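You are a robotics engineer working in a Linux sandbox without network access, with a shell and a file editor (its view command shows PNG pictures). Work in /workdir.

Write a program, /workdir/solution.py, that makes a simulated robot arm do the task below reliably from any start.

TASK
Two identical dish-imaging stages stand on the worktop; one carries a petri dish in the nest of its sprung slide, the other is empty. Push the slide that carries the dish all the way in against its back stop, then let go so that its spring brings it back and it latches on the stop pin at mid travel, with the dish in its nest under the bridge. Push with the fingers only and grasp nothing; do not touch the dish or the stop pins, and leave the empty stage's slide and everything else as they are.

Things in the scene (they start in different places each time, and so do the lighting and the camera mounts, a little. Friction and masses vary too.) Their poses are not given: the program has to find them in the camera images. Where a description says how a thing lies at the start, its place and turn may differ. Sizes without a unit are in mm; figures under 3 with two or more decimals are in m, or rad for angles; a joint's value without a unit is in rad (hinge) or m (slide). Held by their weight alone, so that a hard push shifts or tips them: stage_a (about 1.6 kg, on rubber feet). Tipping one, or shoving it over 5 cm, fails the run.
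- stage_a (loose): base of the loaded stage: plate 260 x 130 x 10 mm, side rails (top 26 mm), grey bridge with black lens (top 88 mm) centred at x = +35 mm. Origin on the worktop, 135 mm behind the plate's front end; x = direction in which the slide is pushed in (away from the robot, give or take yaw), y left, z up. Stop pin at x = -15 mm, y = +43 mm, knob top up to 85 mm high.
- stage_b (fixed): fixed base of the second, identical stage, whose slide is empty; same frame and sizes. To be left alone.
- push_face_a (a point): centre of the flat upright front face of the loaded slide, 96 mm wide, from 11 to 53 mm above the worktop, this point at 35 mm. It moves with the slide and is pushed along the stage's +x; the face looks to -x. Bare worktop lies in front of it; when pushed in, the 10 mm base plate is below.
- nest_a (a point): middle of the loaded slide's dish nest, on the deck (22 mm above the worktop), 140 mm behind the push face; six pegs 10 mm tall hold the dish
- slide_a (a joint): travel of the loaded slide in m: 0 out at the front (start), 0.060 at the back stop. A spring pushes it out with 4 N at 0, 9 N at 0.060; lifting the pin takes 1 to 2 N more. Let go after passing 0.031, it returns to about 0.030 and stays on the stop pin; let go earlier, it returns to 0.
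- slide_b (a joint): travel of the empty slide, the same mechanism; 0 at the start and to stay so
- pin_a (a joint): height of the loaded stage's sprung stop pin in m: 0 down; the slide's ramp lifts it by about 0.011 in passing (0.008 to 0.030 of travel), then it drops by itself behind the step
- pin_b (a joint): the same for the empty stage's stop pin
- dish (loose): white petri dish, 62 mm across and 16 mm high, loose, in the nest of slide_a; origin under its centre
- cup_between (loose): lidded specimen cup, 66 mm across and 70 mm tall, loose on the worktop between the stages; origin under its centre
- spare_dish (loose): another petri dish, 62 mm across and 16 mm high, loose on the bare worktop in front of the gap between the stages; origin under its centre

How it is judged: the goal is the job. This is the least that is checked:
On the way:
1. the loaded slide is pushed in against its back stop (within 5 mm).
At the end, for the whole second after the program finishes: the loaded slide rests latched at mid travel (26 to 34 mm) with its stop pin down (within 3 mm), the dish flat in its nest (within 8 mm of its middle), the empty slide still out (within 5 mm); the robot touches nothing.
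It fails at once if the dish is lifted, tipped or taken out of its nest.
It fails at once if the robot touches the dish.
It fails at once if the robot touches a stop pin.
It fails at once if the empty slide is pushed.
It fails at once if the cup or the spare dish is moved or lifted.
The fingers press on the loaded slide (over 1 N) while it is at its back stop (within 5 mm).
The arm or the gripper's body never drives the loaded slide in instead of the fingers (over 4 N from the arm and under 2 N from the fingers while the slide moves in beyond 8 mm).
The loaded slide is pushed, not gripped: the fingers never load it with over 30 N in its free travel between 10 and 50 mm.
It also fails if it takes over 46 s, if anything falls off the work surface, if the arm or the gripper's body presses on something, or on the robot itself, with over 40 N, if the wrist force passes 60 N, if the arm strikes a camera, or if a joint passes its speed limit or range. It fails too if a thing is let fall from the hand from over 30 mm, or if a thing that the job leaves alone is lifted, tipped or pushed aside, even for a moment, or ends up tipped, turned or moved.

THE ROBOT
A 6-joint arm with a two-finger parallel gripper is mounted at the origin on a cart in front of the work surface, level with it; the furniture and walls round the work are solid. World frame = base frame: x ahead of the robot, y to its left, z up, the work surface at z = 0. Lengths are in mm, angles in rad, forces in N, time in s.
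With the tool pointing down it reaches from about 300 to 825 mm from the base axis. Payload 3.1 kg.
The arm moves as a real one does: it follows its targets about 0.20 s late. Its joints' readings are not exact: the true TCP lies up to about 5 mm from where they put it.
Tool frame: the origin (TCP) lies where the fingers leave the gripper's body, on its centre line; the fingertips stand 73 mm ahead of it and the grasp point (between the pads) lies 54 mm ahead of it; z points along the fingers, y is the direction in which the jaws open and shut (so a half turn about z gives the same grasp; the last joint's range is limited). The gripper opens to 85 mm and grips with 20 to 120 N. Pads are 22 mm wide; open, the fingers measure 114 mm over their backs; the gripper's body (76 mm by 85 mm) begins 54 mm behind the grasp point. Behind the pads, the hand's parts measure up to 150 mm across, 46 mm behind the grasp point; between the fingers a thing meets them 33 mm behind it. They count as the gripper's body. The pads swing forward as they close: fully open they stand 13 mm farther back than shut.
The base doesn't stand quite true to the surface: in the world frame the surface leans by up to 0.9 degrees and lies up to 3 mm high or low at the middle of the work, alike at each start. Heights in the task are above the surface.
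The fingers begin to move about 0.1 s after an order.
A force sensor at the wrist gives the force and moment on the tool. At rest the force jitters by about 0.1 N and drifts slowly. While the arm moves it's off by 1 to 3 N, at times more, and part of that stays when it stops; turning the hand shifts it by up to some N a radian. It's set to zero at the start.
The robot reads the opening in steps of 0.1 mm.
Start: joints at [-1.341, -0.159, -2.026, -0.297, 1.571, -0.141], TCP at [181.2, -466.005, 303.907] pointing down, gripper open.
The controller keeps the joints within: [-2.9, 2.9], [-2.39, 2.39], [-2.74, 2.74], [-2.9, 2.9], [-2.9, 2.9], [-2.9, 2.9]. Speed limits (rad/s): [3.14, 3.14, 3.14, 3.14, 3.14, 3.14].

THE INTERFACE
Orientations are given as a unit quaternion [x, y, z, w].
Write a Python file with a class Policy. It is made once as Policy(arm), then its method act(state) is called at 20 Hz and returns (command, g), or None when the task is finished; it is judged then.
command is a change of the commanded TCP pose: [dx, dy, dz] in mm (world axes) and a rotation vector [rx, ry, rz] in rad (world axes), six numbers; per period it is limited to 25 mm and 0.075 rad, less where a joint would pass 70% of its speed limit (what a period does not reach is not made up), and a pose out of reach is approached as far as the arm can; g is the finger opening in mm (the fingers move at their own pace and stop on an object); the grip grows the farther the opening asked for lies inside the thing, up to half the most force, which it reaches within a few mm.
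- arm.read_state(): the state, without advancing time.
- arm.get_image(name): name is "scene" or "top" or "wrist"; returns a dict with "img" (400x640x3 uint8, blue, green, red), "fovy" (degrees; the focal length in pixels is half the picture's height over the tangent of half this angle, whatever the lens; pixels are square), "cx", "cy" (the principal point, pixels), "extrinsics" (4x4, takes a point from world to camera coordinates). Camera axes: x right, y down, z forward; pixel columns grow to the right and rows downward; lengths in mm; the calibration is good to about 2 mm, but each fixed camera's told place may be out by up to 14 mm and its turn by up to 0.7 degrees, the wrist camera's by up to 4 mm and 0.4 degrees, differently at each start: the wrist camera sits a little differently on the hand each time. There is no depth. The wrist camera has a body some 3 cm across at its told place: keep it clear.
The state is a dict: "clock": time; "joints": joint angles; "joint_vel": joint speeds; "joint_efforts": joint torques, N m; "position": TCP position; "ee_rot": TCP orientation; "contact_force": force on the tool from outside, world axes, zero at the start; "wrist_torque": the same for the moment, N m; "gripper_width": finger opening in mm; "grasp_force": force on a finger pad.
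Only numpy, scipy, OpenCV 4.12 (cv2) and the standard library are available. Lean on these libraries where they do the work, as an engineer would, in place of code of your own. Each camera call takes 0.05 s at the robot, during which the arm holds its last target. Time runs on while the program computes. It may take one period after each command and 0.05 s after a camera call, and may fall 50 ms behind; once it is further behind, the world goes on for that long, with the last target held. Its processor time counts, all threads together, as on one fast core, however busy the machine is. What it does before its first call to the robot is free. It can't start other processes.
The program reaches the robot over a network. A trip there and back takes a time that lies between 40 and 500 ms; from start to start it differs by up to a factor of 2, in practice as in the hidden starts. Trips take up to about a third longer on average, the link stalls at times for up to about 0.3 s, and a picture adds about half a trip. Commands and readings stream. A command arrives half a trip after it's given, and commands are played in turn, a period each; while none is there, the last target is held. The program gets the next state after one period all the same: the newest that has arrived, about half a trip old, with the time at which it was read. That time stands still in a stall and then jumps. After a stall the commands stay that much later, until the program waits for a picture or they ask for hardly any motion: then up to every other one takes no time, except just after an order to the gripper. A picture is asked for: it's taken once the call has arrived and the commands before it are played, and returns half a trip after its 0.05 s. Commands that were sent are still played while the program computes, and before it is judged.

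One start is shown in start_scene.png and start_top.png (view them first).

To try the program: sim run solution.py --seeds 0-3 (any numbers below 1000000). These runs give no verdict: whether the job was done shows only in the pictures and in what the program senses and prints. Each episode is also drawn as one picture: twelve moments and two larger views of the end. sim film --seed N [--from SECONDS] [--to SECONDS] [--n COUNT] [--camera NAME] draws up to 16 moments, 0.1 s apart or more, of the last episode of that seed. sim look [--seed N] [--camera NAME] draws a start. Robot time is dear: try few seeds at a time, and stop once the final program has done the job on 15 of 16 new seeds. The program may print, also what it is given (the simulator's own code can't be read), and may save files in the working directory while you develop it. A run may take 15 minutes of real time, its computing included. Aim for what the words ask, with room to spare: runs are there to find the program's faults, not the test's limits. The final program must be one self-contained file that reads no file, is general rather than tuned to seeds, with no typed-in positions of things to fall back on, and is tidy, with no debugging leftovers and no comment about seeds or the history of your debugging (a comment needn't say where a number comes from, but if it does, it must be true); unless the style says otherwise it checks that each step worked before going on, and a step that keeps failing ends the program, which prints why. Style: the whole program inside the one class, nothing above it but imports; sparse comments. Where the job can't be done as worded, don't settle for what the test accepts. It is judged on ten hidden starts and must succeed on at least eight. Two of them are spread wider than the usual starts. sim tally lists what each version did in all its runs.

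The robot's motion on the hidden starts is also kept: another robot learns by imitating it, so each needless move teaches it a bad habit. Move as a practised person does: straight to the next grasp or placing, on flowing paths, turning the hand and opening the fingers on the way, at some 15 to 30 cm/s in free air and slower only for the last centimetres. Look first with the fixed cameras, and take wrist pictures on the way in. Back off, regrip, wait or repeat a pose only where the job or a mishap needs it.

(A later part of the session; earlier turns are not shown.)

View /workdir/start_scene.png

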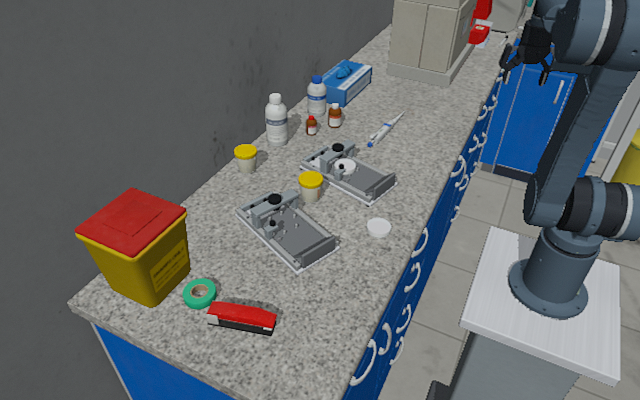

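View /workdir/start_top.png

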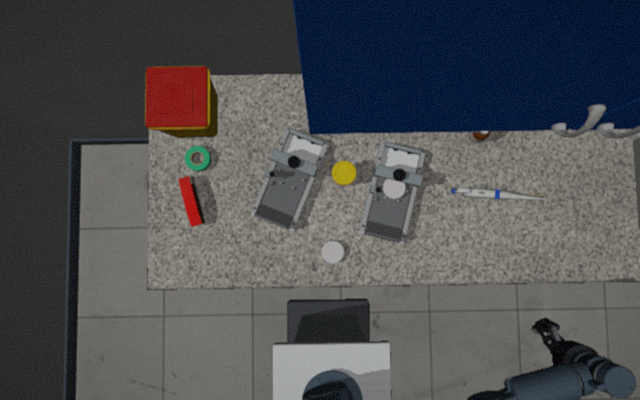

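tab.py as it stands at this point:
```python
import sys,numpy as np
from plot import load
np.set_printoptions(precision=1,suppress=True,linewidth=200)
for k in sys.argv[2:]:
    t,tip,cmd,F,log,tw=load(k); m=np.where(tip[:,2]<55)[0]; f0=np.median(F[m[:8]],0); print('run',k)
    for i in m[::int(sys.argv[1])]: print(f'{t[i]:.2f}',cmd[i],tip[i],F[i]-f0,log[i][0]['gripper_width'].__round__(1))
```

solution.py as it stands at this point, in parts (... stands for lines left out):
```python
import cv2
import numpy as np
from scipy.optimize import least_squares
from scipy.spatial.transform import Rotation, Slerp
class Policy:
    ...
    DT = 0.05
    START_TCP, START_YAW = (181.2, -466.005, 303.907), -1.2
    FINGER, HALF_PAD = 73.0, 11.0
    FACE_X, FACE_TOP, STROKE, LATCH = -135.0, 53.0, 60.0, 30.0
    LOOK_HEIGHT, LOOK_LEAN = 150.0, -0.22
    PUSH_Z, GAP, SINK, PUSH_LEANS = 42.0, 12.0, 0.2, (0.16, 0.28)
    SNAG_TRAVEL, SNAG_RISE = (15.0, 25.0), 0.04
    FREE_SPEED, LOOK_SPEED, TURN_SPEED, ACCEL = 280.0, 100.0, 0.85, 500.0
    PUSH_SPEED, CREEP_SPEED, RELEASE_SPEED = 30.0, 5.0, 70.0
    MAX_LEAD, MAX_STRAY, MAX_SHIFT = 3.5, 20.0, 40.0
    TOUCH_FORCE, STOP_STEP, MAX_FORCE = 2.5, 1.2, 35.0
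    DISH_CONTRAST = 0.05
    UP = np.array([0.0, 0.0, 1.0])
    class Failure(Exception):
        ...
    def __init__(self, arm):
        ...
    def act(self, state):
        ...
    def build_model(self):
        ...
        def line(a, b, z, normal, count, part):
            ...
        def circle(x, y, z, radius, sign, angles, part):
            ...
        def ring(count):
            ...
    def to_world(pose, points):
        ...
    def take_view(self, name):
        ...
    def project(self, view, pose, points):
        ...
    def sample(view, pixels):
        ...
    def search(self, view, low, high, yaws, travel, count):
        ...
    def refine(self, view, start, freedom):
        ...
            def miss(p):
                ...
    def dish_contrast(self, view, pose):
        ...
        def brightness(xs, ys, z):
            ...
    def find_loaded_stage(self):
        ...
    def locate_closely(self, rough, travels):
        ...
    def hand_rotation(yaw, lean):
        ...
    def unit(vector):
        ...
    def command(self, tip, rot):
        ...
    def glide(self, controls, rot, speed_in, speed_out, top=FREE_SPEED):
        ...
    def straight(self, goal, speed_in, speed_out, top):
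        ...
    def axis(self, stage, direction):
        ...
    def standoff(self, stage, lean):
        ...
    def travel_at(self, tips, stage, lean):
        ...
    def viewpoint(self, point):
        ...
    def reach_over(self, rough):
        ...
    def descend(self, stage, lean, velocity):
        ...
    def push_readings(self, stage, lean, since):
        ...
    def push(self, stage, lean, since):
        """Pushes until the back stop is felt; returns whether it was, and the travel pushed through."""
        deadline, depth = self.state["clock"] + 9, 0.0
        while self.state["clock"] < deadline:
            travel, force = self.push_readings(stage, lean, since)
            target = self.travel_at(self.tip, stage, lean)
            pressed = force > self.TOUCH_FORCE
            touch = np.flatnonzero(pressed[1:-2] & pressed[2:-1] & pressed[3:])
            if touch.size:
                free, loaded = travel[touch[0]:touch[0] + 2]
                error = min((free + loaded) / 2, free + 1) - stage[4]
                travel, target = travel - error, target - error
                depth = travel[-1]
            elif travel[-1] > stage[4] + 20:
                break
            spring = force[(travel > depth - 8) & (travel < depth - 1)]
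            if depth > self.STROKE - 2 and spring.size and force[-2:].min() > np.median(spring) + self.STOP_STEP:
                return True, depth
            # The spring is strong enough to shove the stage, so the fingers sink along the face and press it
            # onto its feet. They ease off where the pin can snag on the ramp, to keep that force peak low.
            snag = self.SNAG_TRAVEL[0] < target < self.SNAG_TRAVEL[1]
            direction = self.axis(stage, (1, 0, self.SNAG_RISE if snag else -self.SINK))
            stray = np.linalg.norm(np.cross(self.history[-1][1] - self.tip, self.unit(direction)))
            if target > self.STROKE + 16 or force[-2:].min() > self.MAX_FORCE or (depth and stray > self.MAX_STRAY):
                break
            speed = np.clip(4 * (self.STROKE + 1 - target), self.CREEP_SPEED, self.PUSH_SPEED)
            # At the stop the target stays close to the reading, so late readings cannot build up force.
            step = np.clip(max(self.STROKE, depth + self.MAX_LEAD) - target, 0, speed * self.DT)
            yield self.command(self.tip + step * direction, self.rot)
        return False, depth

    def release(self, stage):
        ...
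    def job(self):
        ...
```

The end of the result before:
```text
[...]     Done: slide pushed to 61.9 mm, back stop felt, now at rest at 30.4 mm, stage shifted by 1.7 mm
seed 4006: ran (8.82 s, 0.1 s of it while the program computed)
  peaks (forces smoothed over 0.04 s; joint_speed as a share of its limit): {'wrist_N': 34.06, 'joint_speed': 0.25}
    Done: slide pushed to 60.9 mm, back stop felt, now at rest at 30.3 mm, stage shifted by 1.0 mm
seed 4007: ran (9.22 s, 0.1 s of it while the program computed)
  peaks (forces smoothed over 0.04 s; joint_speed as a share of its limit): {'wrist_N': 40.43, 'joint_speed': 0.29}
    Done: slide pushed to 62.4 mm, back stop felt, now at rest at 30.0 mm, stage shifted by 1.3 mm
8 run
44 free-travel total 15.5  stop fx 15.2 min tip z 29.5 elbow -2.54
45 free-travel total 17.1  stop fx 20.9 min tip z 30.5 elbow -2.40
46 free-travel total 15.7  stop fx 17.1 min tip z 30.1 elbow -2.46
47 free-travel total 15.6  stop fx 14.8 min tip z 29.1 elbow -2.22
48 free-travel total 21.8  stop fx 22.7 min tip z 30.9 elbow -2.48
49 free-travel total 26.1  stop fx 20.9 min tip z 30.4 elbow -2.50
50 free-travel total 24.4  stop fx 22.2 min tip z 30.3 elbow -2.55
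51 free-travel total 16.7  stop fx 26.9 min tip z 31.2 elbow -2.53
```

```bash
cd /workdir; sim run solution.py --seeds 4008-4015 | grep -v -e printed; python3 plot.py 44 45 46 47 48 49 50 51; sim film --seed 4010 --from 4.5 --to 9.5 --n 12 --camera wrist
```

View /workdir/m.png

```text
seed 4008: ran (11.24 s, 0.11 s of it while the program computed)
  peaks (forces smoothed over 0.04 s; joint_speed as a share of its limit): {'wrist_N': 22.68, 'joint_speed': 0.28}
    Done: slide pushed to 62.8 mm, back stop felt, now at rest at 30.4 mm, stage shifted by 5.5 mm
seed 4009: ran (9.27 s, 0.11 s of it while the program computed)
  peaks (forces smoothed over 0.04 s; joint_speed as a share of its limit): {'wrist_N': 17.16, 'joint_speed': 0.21}
    Done: slide pushed to 61.5 mm, back stop felt, now at rest at 30.5 mm, stage shifted by 1.6 mm
seed 4010: ran (9.66 s, 0.11 s of it while the program computed)
  peaks (forces smoothed over 0.04 s; joint_speed as a share of its limit): {'wrist_N': 39.88, 'joint_speed': 0.26}
    Done: slide pushed to 62.5 mm, back stop felt, now at rest at 30.3 mm, stage shifted by 1.3 mm
seed 4011: ran (9.95 s, 0.1 s of it while the program computed)
  peaks (forces smoothed over 0.04 s; joint_speed as a share of its limit): {'wrist_N': 33.65, 'joint_speed': 0.25}
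    Done: slide pushed to 60.7 mm, back stop felt, now at rest at 30.3 mm, stage shifted by 1.1 mm
seed 4012: ran (10.54 s, 0.09 s of it while the program computed)
  peaks (forces smoothed over 0.04 s; joint_speed as a share of its limit): {'wrist_N': 25.53, 'joint_speed': 0.24}
    Done: slide pushed to 61.0 mm, back stop felt, now at rest at 30.1 mm, stage shifted by 0.8 mm
seed 4013: ran (11.3 s, 0.1 s of it while the program computed)
  peaks (forces smoothed over 0.04 s; joint_speed as a share of its limit): {'wrist_N': 17.75, 'joint_speed': 0.24}
    Done: slide pushed to 61.2 mm, back stop felt, now at rest at 30.1 mm, stage shifted by 8.6 mm
seed 4014: ran (10.07 s, 0.1 s of it while the program computed)
  peaks (forces smoothed over 0.04 s; joint_speed as a share of its limit): {'wrist_N': 24.43, 'joint_speed': 0.22}
    Done: slide pushed to 61.7 mm, back stop felt, now at rest at 30.3 mm, stage shifted by 1.0 mm
seed 4015: ran (9.99 s, 0.1 s of it while the program computed)
  peaks (forces smoothed over 0.04 s; joint_speed as a share of its limit): {'wrist_N': 20.02, 'joint_speed': 0.27}
    Done: slide pushed to 61.2 mm, back stop felt, now at rest at 29.7 mm, stage shifted by 2.0 mm
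seed 4008 drawn, picture: /workdir/pics/film_90_4008.png
seed 4009 drawn, picture: /workdir/pics/film_90_4009.png
seed 4010 drawn, picture: /workdir/pics/film_90_4010.png
seed 4011 drawn, picture: /workdir/pics/film_90_4011.png
seed 4012 drawn, picture: /workdir/pics/film_90_4012.png
seed 4013 drawn, picture: /workdir/pics/film_90_4013.png
seed 4014 drawn, picture: /workdir/pics/film_90_4014.png
seed 4015 drawn, picture: /workdir/pics/film_90_4015.png
8 run
picture: /workdir/pics/part_0_4010.png
```

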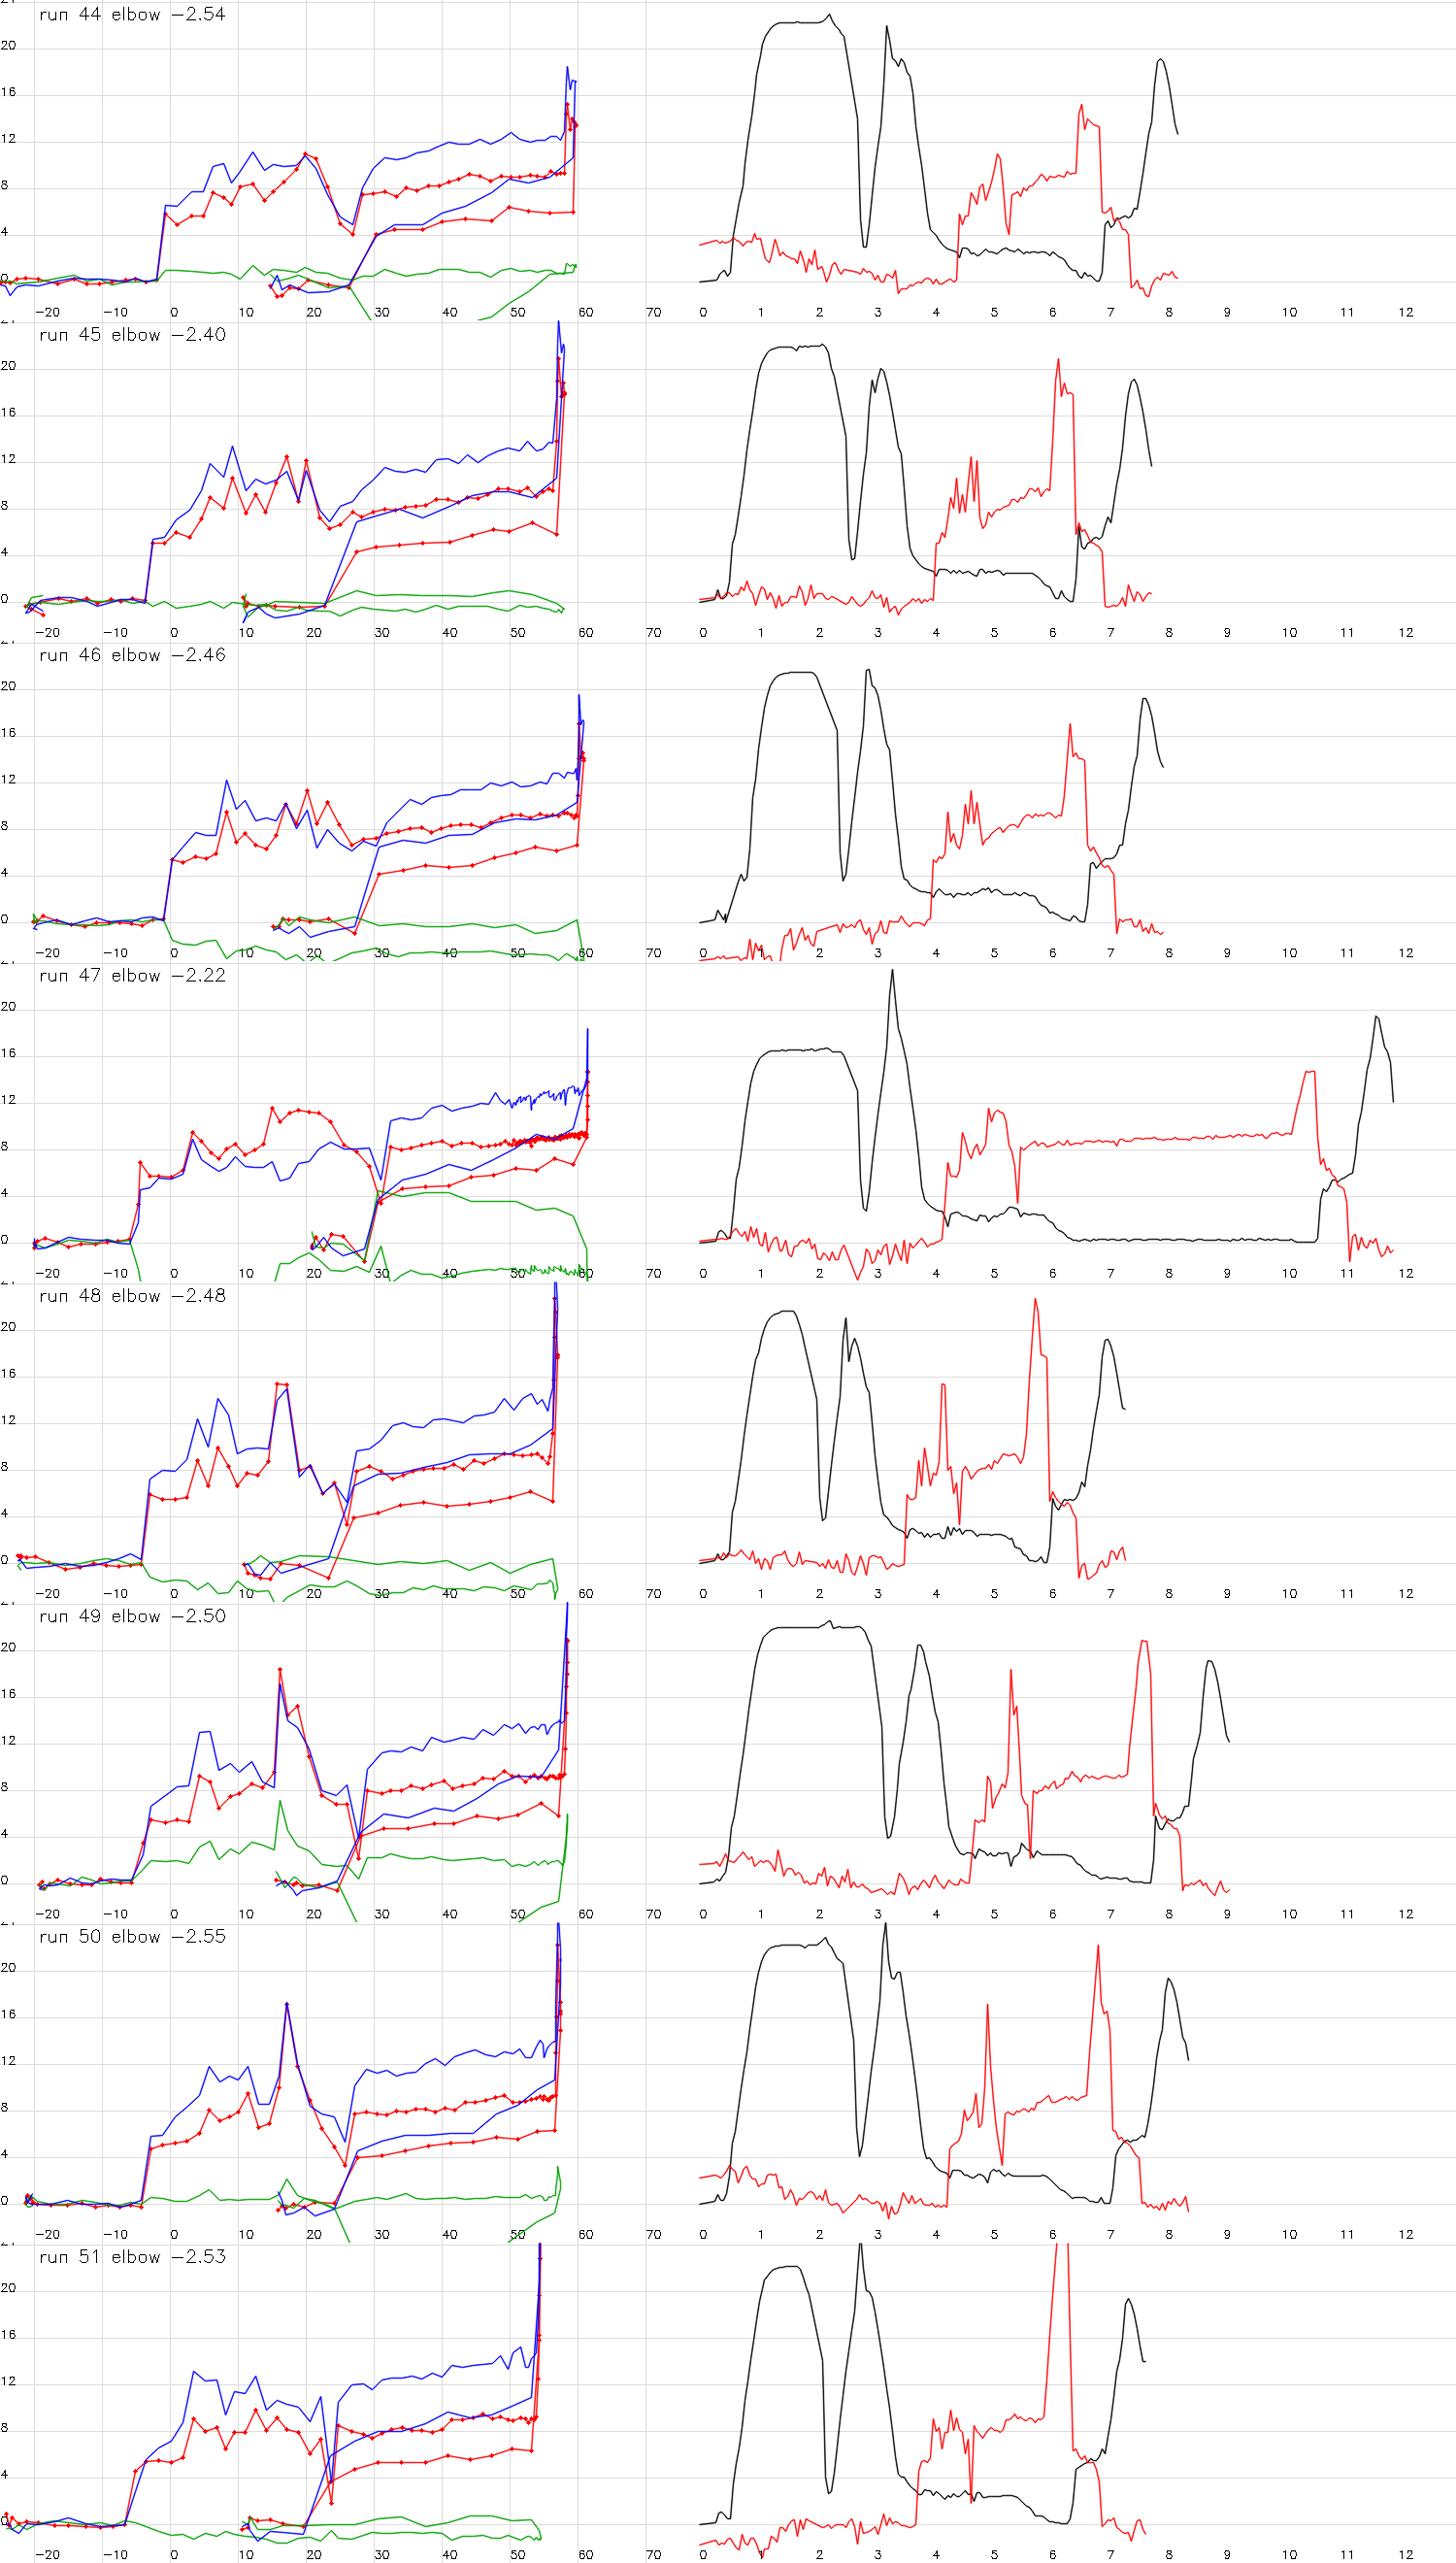

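```bash
cd /workdir; python3 tab.py 10 47; sim film --seed 4010 --from 4 --to 9 --n 8 --camera top
```

View /workdir/pics/part_0_4010.png

View /workdir/pics/film_90_4013.png

```text
run 47
3.73 [-9.4 -0.  41.1] [-19.8   2.1  51.5] [ 0.1  0.3 -0.2] 0.0
4.23 [ 5.6 -0.  38.1] [-4.6 -0.1 40.2] [-3.3  2.2  1.6] -0.0
4.73 [20.6 -0.  37.6] [ 8.4 -2.9 38.3] [-8.1  5.7  6.3] -0.0
5.23 [35.6 -0.  34.6] [22.  -5.3 38.1] [-11.2   1.4   7.9] -0.0
5.73 [50.  -0.  31.7] [38.5 -5.9 36.7] [-8.6  2.6 11.4] 0.0
6.23 [53.3 -0.  31.1] [49.9 -6.5 34.8] [-8.5  2.2 12.2] 0.0
6.73 [54.6 -0.  30.8] [51.7 -6.5 34.5] [-8.8  2.2 11.9] 0.0
7.23 [56.1 -0.  30.5] [53.2 -6.6 34.3] [-8.9  2.1 11.7] 0.0
7.73 [57.5 -0.  30.2] [54.7 -6.6 34.1] [-9.   2.3 12.5] 0.0
8.22 [58.9 -0.  30. ] [56.  -6.7 33.8] [-8.9  2.1 12.3] 0.0
8.73 [60.2 -0.  29.7] [57.3 -6.7 33.6] [-9.1  2.3 12.8] 0.0
9.23 [61.5 -0.  29.4] [58.6 -6.8 33.4] [-9.3  2.7 13.2] 0.0
9.73 [63.1 -0.  29.1] [60.2 -6.8 33.2] [-9.   2.  12.8] 0.0
10.23 [64.3 -0.  28.9] [61.4 -6.9 32.9] [-10.6   3.1  14.5] 0.0
10.73 [34.6 -0.  28.9] [56.6 -5.9 30.8] [-7.2 -3.   8.7] 0.0
11.23 [16.9 -0.  79. ] [25.5 -0.  30.5] [-0.6  0.1 -1.3] 0.0
picture: /workdir/pics/part_1_4010.png
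```

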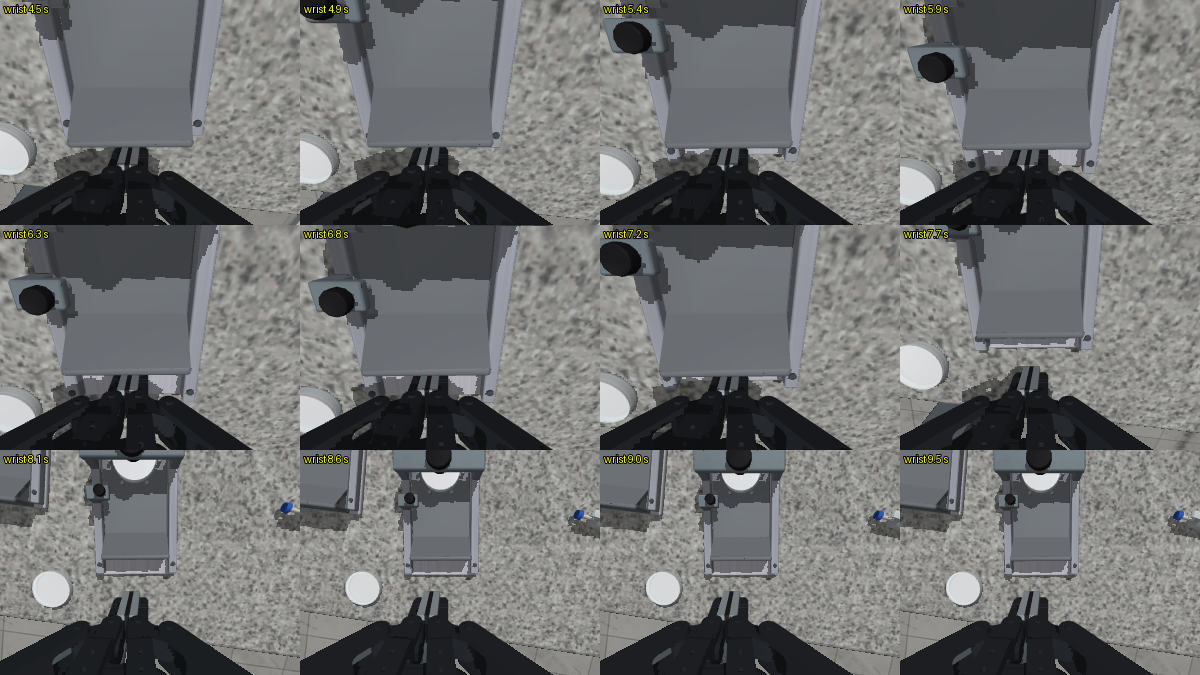

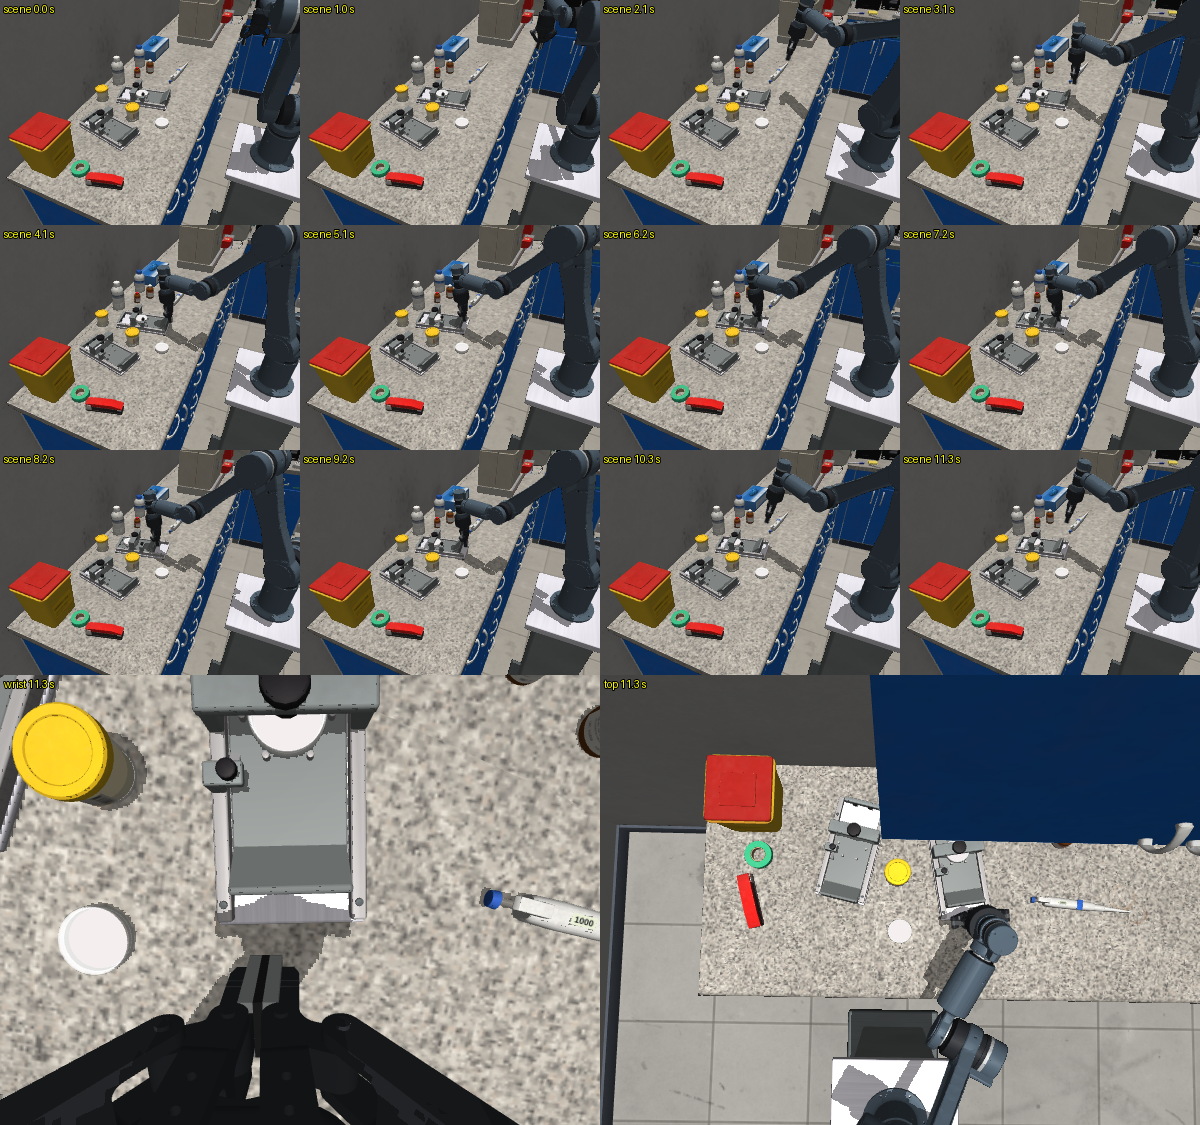

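```bash
cd /workdir; python3 - <<'E'
s=open('solution.py').read()
old=s[s.index("            speed = np.clip(4 *"):s.index("        return False, depth")]
s=s.replace(old,'''            speed = np.clip(4 * (self.STROKE + 1 - target), self.CREEP_SPEED, self.PUSH_SPEED)
            # Near the stop, late readings must not let the target run ahead and build up force.
            if target > max(self.STROKE, depth + self.MAX_LEAD):
                speed = 0.6 * self.CREEP_SPEED
            yield self.command(self.tip + speed * self.DT * direction, self.rot)
''').replace('self.state["clock"] + 9,','self.state["clock"] + 12,')
open('solution.py','w').write(s)
E
sim run solution.py --seeds 5000-5007 | grep -v -e printed -e drawn; sim run solution.py --seeds 5008-5015 | grep -v -e printed -e drawn
python3 - <<'E'
import cv2,glob,numpy as np
ims=[cv2.resize(cv2.imread(glob.glob(f'pics/film_*_{s}.png')[0])[675:],None,fx=.5,fy=.5,interpolation=cv2.INTER_AREA) for s in range(5000,5016)]
ims+=[ims[0]*0]*2
cv2.imwrite('m.png',np.vstack([np.hstack(ims[i:i+3]) for i in range(0,18,3)]))
E
awk 'length>120' solution.py; sed -n '/# The job/,$p' solution.py; sim tally | tail -8
```

View /workdir/m.png

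```text
seed 5000: ran (9.57 s, 0.11 s of it while the program computed)
  peaks (forces smoothed over 0.04 s; joint_speed as a share of its limit): {'wrist_N': 32.16, 'joint_speed': 0.21}
    Done: slide pushed to 61.0 mm, back stop felt, now at rest at 30.3 mm, stage shifted by 1.3 mm
seed 5001: ran (9.68 s, 0.1 s of it while the program computed)
  peaks (forces smoothed over 0.04 s; joint_speed as a share of its limit): {'wrist_N': 33.68, 'joint_speed': 0.26}
    Done: slide pushed to 62.3 mm, back stop felt, now at rest at 30.2 mm, stage shifted by 1.2 mm
seed 5002: ran (12.52 s, 0.11 s of it while the program computed)
  peaks (forces smoothed over 0.04 s; joint_speed as a share of its limit): {'wrist_N': 19.76, 'joint_speed': 0.28}
    Done: slide pushed to 59.6 mm, back stop felt, now at rest at 30.4 mm, stage shifted by 10.5 mm
seed 5003: ran (10.04 s, 0.12 s of it while the program computed)
  peaks (forces smoothed over 0.04 s; joint_speed as a share of its limit): {'wrist_N': 25.09, 'joint_speed': 0.28}
    Done: slide pushed to 61.0 mm, back stop felt, now at rest at 30.2 mm, stage shifted by 0.9 mm
seed 5004: ran (11.23 s, 0.1 s of it while the program computed)
  peaks (forces smoothed over 0.04 s; joint_speed as a share of its limit): {'wrist_N': 18.87, 'joint_speed': 0.24}
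    Done: slide pushed to 60.9 mm, back stop felt, now at rest at 29.9 mm, stage shifted by 8.8 mm
seed 5005: ran (9.52 s, 0.1 s of it while the program computed)
  peaks (forces smoothed over 0.04 s; joint_speed as a share of its limit): {'wrist_N': 20.25, 'joint_speed': 0.22}
    Done: slide pushed to 60.8 mm, back stop felt, now at rest at 30.2 mm, stage shifted by 0.5 mm
seed 5006: ran (9.92 s, 0.1 s of it while the program computed)
  peaks (forces smoothed over 0.04 s; joint_speed as a share of its limit): {'wrist_N': 27.11, 'joint_speed': 0.3}
    Done: slide pushed to 61.6 mm, back stop felt, now at rest at 30.0 mm, stage shifted by 0.9 mm
seed 5007: ran (9.59 s, 0.11 s of it while the program computed)
  peaks (forces smoothed over 0.04 s; joint_speed as a share of its limit): {'wrist_N': 25.66, 'joint_speed': 0.22}
    Done: slide pushed to 61.1 mm, back stop felt, now at rest at 30.5 mm, stage shifted by 0.6 mm
8 run
seed 5008: ran (9.98 s, 0.11 s of it while the program computed)
  peaks (forces smoothed over 0.04 s; joint_speed as a share of its limit): {'wrist_N': 19.62, 'joint_speed': 0.22}
    Done: slide pushed to 61.7 mm, back stop felt, now at rest at 30.4 mm, stage shifted by 0.5 mm
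seed 5009: ran (9.26 s, 0.1 s of it while the program computed)
  peaks (forces smoothed over 0.04 s; joint_speed as a share of its limit): {'wrist_N': 38.42, 'joint_speed': 0.27}
    Done: slide pushed to 61.5 mm, back stop felt, now at rest at 30.2 mm, stage shifted by 0.9 mm
seed 5010: ran (9.12 s, 0.1 s of it while the program computed)
  peaks (forces smoothed over 0.04 s; joint_speed as a share of its limit): {'wrist_N': 25.02, 'joint_speed': 0.25}
    Done: slide pushed to 61.8 mm, back stop felt, now at rest at 30.2 mm, stage shifted by 1.0 mm
seed 5011: ran (10.13 s, 0.11 s of it while the program computed)
  peaks (forces smoothed over 0.04 s; joint_speed as a share of its limit): {'wrist_N': 32.19, 'joint_speed': 0.27}
    Done: slide pushed to 60.8 mm, back stop felt, now at rest at 30.2 mm, stage shifted by 3.1 mm
seed 5012: ran (10.18 s, 0.1 s of it while the program computed)
  peaks (forces smoothed over 0.04 s; joint_speed as a share of its limit): {'wrist_N': 34.14, 'joint_speed': 0.24}
    Done: slide pushed to 61.4 mm, back stop felt, now at rest at 30.0 mm, stage shifted by 0.7 mm
seed 5013: ran (10.44 s, 0.1 s of it while the program computed)
  peaks (forces smoothed over 0.04 s; joint_speed as a share of its limit): {'wrist_N': 30.67, 'joint_speed': 0.25}
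    Done: slide pushed to 62.0 mm, back stop felt, now at rest at 30.3 mm, stage shifted by 1.7 mm
seed 5014: ran (10.09 s, 0.09 s of it while the program computed)
  peaks (forces smoothed over 0.04 s; joint_speed as a share of its limit): {'wrist_N': 18.56, 'joint_speed': 0.25}
    Done: slide pushed to 60.9 mm, back stop felt, now at rest at 30.2 mm, stage shifted by 2.1 mm
seed 5015: ran (9.6 s, 0.11 s of it while the program computed)
  peaks (forces smoothed over 0.04 s; joint_speed as a share of its limit): {'wrist_N': 20.85, 'joint_speed': 0.23}
    Done: slide pushed to 61.6 mm, back stop felt, now at rest at 30.1 mm, stage shifted by 2.1 mm
8 run
    # The job

    def axis(self, stage, direction):
        return self.to_world((0, 0, 0, stage[3]), direction)

    def standoff(self, stage, lean):
        """The fingertip's place with the side of the pads GAP short of the face's top edge."""
        setback = self.GAP + self.HALF_PAD / np.cos(lean) + (self.FACE_TOP - self.PUSH_Z) * np.tan(lean)
        return self.to_world(stage, (self.FACE_X + stage[4] - setback, 0, self.PUSH_Z))

    def travel_at(self, tips, stage, lean):
        """The slide travel at which the face meets the fingers."""
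        return (tips - self.standoff(stage, lean)) @ self.axis(stage, (1, 0, -np.tan(lean))) + stage[4] - self.GAP

    def viewpoint(self, point):
        """A place above point for wrist pictures, higher near the base to leave the elbow room."""
        return point + (self.LOOK_HEIGHT + np.clip(430 - np.linalg.norm(point[:2]), 0, 70)) * self.UP

    def reach_over(self, rough):
        """Swings to a viewpoint on the way down to the push face; returns the velocity there."""
        goal, left = self.standoff(rough, 0), self.axis(rough, (0, 1, 0))
        look = self.viewpoint(goal) + 0.12 * ((self.tip - goal) @ left) * left
        heading = self.unit(self.unit(look - self.tip) + 1.5 * self.unit(goal - look))
        swing = (self.tip + look) / 2
        swing[:2] *= max(1.0, 440 / np.linalg.norm(swing[:2]))
        rot = self.hand_rotation(rough[3], self.LOOK_LEAN)
        yield from self.glide([swing, look - 60 * heading, look], rot, 0, self.LOOK_SPEED)
        return self.LOOK_SPEED * heading

    def descend(self, stage, lean, velocity):
        goal = self.standoff(stage, lean)
        controls = [self.tip + 0.5 * velocity, goal - 15 * self.axis(stage, (1, 0, 0)), goal]
        yield from self.glide(controls, self.hand_rotation(stage[3], lean), np.linalg.norm(velocity), self.PUSH_SPEED)

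    def push_readings(self, stage, lean, since):
        """Travel and pushing force from the last reading in free air on, the force zeroed there."""
        _, tips, forces = map(np.array, zip(*self.history[since:]))
        travel, force = self.travel_at(tips, stage, lean), -forces @ self.axis(stage, (1, 0, 0))
        first = np.flatnonzero((travel < stage[4] - 8) | (tips[:, 2] > stage[2] + self.FACE_TOP + 10))[-1]
        return travel[first:], force[first:] - np.median(force[max(first - 5, 0):first + 1])

    def push(self, stage, lean, since):
        """Pushes until the back stop is felt; returns whether it was, and the travel pushed through."""
        deadline, depth = self.state["clock"] + 12, 0.0
        while self.state["clock"] < deadline:
            travel, force = self.push_readings(stage, lean, since)
            target = self.travel_at(self.tip, stage, lean)
            pressed = force > self.TOUCH_FORCE
            touch = np.flatnonzero(pressed[1:-2] & pressed[2:-1] & pressed[3:])
            if touch.size:
                free, loaded = travel[touch[0]:touch[0] + 2]
                error = min((free + loaded) / 2, free + 1) - stage[4]
                travel, target = travel - error, target - error
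                depth = travel[-1]
            elif travel[-1] > stage[4] + 20:
                break
            spring = force[(travel > depth - 8) & (travel < depth - 1)]
            if depth > self.STROKE - 2 and spring.size and force[-2:].min() > np.median(spring) + self.STOP_STEP:
                return True, depth
            # The spring is strong enough to shove the stage, so the fingers sink along the face and press it
            # onto its feet. They ease off where the pin can snag on the ramp, to keep that force peak low.
            snag = self.SNAG_TRAVEL[0] < target < self.SNAG_TRAVEL[1]
            direction = self.axis(stage, (1, 0, self.SNAG_RISE if snag else -self.SINK))
            stray = np.linalg.norm(np.cross(self.history[-1][1] - self.tip, self.unit(direction)))
            if target > self.STROKE + 16 or force[-2:].min() > self.MAX_FORCE or (depth and stray > self.MAX_STRAY):
                break
            speed = np.clip(4 * (self.STROKE + 1 - target), self.CREEP_SPEED, self.PUSH_SPEED)
            # Near the stop, late readings must not let the target run ahead and build up force.
            if target > max(self.STROKE, depth + self.MAX_LEAD):
                speed = 0.6 * self.CREEP_SPEED
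            yield self.command(self.tip + speed * self.DT * direction, self.rot)
        return False, depth

    def release(self, stage):
        """Backs off so that the slide settles gently on its pin, then lifts clear."""
        back = -self.axis(stage, (1, 0, 0))
        clear = self.tip + (self.STROKE - self.LATCH + 10) * back
        yield from self.straight(clear, 0, self.RELEASE_SPEED, self.RELEASE_SPEED)
        above = self.viewpoint(clear)
        yield from self.glide([clear + 20 * back, above - 70 * self.UP, above],
                              self.hand_rotation(stage[3], self.LOOK_LEAN), self.RELEASE_SPEED, 0)

    def job(self):
        rough = self.find_loaded_stage()
        velocity = yield from self.reach_over(rough)
        stage = start = yield from self.locate_closely(rough, [0])
        for lean in self.PUSH_LEANS:
            since, before = len(self.history) - 1, stage
            yield from self.descend(before, lean, velocity)
            felt, depth = yield from self.push(before, lean, since)
            yield from self.release(before)
            stage = yield from self.locate_closely(before, [self.LATCH, 0])
            # Whatever the stage itself gave way is missing from the slide's travel.
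            reached = depth - (stage[:3] - before[:3]) @ self.axis(stage, (1, 0, 0))
            shift = np.linalg.norm(stage[:2] - start[:2])
            outcome = (f"slide pushed to {reached:.1f} mm, back stop {'felt' if felt else 'not felt'}, "
                       f"now at rest at {stage[4]:.1f} mm, stage shifted by {shift:.1f} mm")
            if reached > self.STROKE - (3.5 if felt else 1) and abs(stage[4] - self.LATCH) < 4:
                print("Done:", outcome)
                return
            if shift > self.MAX_SHIFT:
                break
            print("Not there yet:", outcome)
            velocity = np.zeros(3)
        raise self.Failure(outcome)
version 12, dev.py: 5 runs, on seeds 1002,2003,2006,2022,2043; peak wrist force 40 N, highest fall 0 mm, largest shift of a thing to be left alone 0 mm
version 13, solution.py: 8 runs, on seeds 3000-3007; peak wrist force 30 N, highest fall 0 mm, largest shift of a thing to be left alone 0 mm
version 14, dev2.py: 2 runs, on seeds 2003,2022; peak wrist force 33 N, highest fall 0 mm, largest shift of a thing to be left alone 0 mm
version 15, dev2.py: 3 runs, on seeds 101,2003,2022; peak wrist force 25 N, highest fall 0 mm, largest shift of a thing to be left alone 0 mm
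version 16, dev.py: 4 runs, on seeds 3,101,2003,2022; peak wrist force 34 N, highest fall 0 mm, largest shift of a thing to be left alone 0 mm
version 17, dev.py: 8 runs, on seeds 4000-4007; peak wrist force 40 N, highest fall 0 mm, largest shift of a thing to be left alone 0 mm
version 18, solution.py: 8 runs, on seeds 4008-4015; peak wrist force 40 N, highest fall 0 mm, largest shift of a thing to be left alone 0 mm
version 19, solution.py as it stands: 16 runs, on seeds 5000-5015; peak wrist force 38 N, highest fall 0 mm, largest shift of a thing to be left alone 0 mm
```

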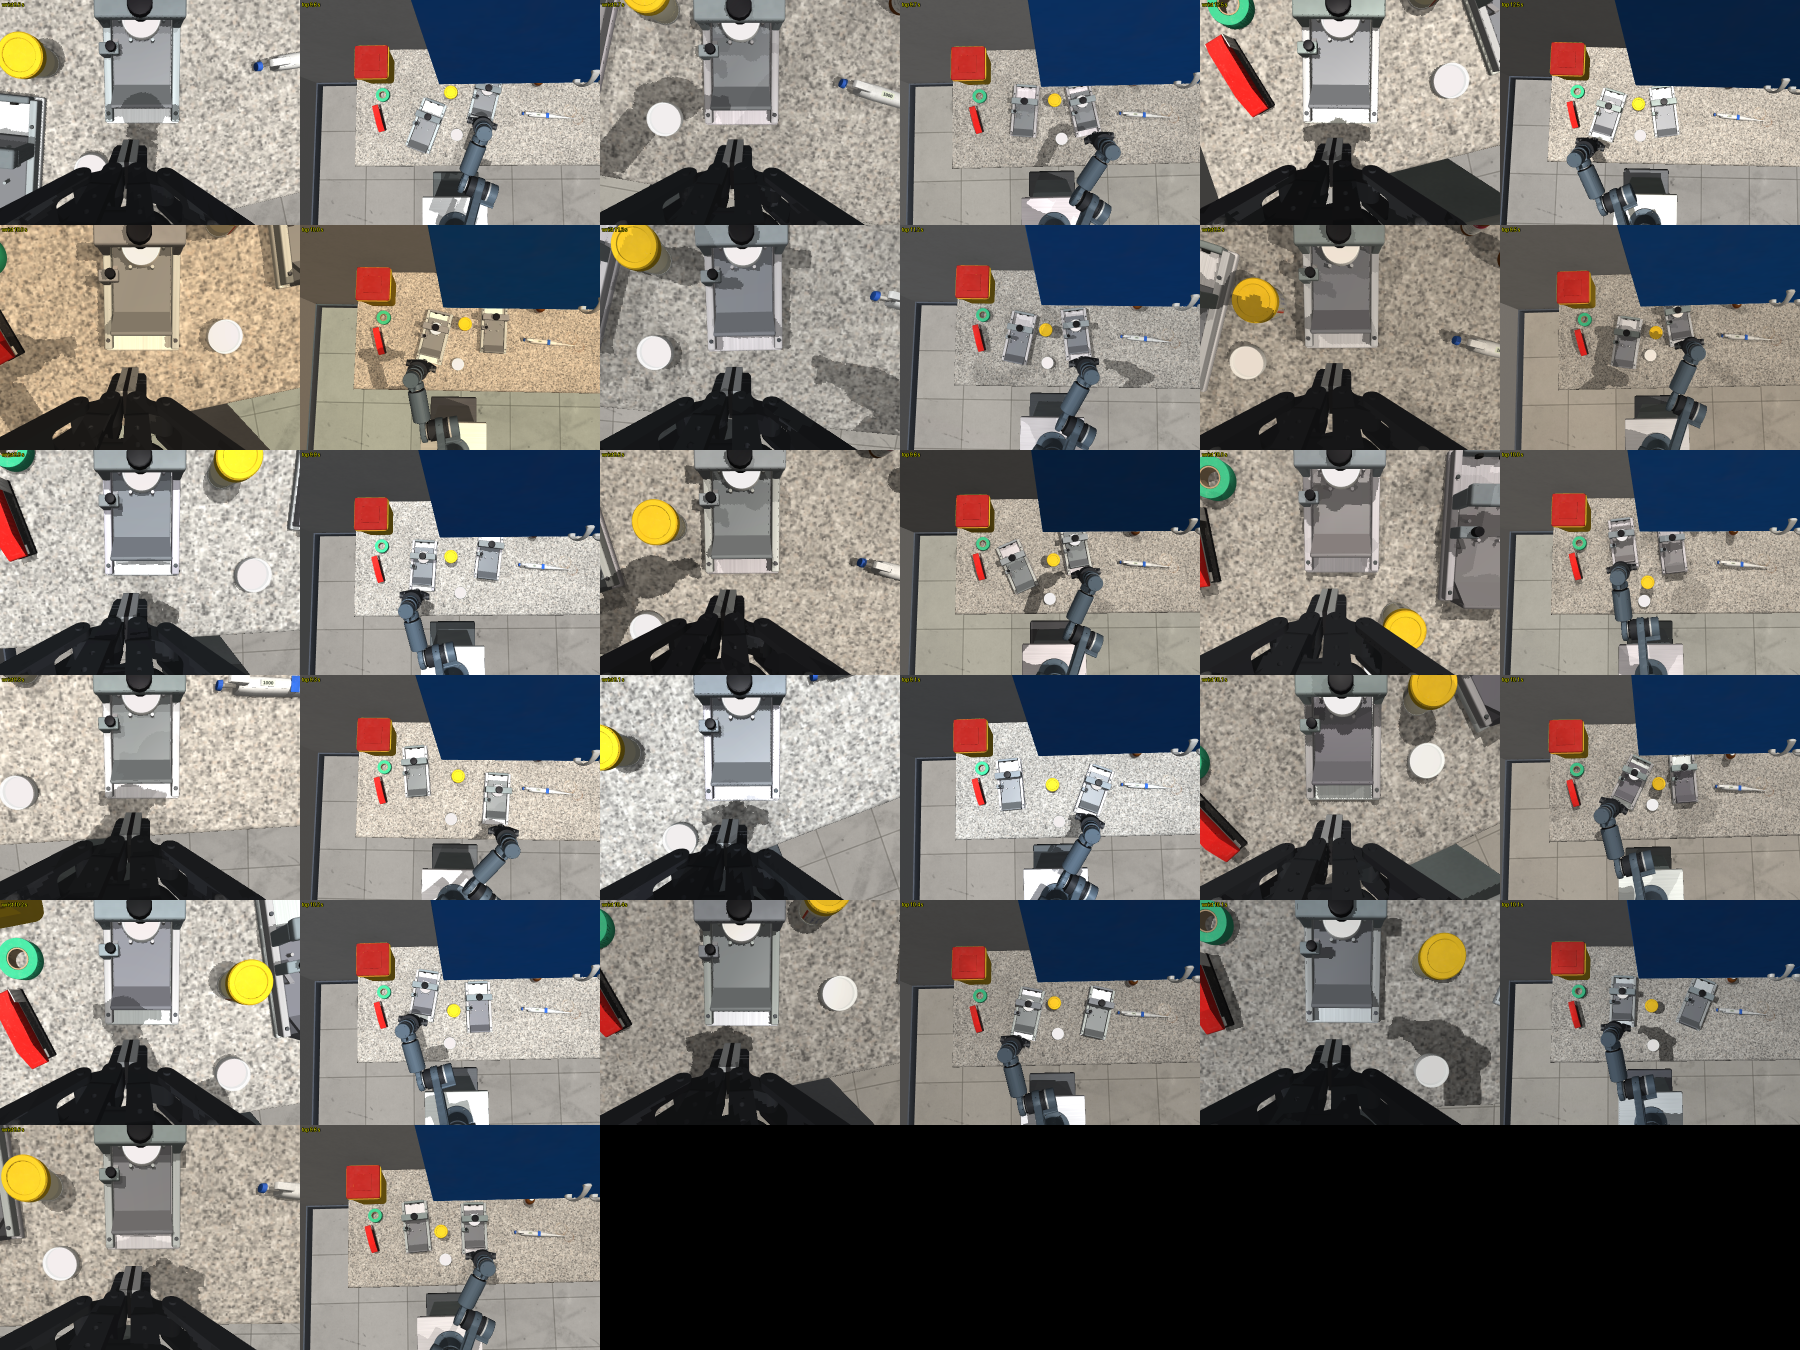

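```bash
cd /workdir; sim tally; head -26 solution.py; grep -n "print\|open(" solution.py
```

```text
versions 1-7: 33 runs
version 8, dev.py: 3 runs, on seeds 4,101,103; peak wrist force 34 N, highest fall 0 mm, largest shift of a thing to be left alone 0 mm
version 9, dev2.py: 2 runs, on seeds 4,101; peak wrist force 30 N, highest fall 0 mm, largest shift of a thing to be left alone 0 mm
version 10, dev.py: 6 runs, on seeds 200-205; peak wrist force 37 N, highest fall 0 mm, largest shift of a thing to be left alone 0 mm
version 11, solution.py: 8 runs, on seeds 1000-1007; peak wrist force 39 N, highest fall 0 mm, largest shift of a thing to be left alone 0 mm
version 12, dev.py: 5 runs, on seeds 1002,2003,2006,2022,2043; peak wrist force 40 N, highest fall 0 mm, largest shift of a thing to be left alone 0 mm
version 13, solution.py: 8 runs, on seeds 3000-3007; peak wrist force 30 N, highest fall 0 mm, largest shift of a thing to be left alone 0 mm
version 14, dev2.py: 2 runs, on seeds 2003,2022; peak wrist force 33 N, highest fall 0 mm, largest shift of a thing to be left alone 0 mm
version 15, dev2.py: 3 runs, on seeds 101,2003,2022; peak wrist force 25 N, highest fall 0 mm, largest shift of a thing to be left alone 0 mm
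version 16, dev.py: 4 runs, on seeds 3,101,2003,2022; peak wrist force 34 N, highest fall 0 mm, largest shift of a thing to be left alone 0 mm
version 17, dev.py: 8 runs, on seeds 4000-4007; peak wrist force 40 N, highest fall 0 mm, largest shift of a thing to be left alone 0 mm
version 18, solution.py: 8 runs, on seeds 4008-4015; peak wrist force 40 N, highest fall 0 mm, largest shift of a thing to be left alone 0 mm
version 19, solution.py as it stands: 16 runs, on seeds 5000-5015; peak wrist force 38 N, highest fall 0 mm, largest shift of a thing to be left alone 0 mm
import cv2
import numpy as np
from scipy.optimize import least_squares
from scipy.spatial.transform import Rotation, Slerp


class Policy:
    """Pushes the loaded slide to its back stop with shut fingers and lets it back onto its pin.

    A stage pose is (x, y, z, yaw, slide travel); paths are those of the fingertip. Units: mm, rad, N, s.
    """

    DT = 0.05
    START_TCP, START_YAW = (181.2, -466.005, 303.907), -1.2
    FINGER, HALF_PAD = 73.0, 11.0
    FACE_X, FACE_TOP, STROKE, LATCH = -135.0, 53.0, 60.0, 30.0
    LOOK_HEIGHT, LOOK_LEAN = 150.0, -0.22
    PUSH_Z, GAP, SINK, PUSH_LEANS = 42.0, 12.0, 0.2, (0.16, 0.28)
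    SNAG_TRAVEL, SNAG_RISE = (15.0, 25.0), 0.04
    FREE_SPEED, LOOK_SPEED, TURN_SPEED, ACCEL = 280.0, 100.0, 0.85, 500.0
    PUSH_SPEED, CREEP_SPEED, RELEASE_SPEED = 30.0, 5.0, 70.0
    MAX_LEAD, MAX_STRAY, MAX_SHIFT = 3.5, 20.0, 40.0
    TOUCH_FORCE, STOP_STEP, MAX_FORCE = 2.5, 1.2, 35.0
    DISH_CONTRAST = 0.05
    UP = np.array([0.0, 0.0, 1.0])

47:            print("Stopped:", why)
327:                print("Done:", outcome)
331:            print("Not there yet:", outcome)
```

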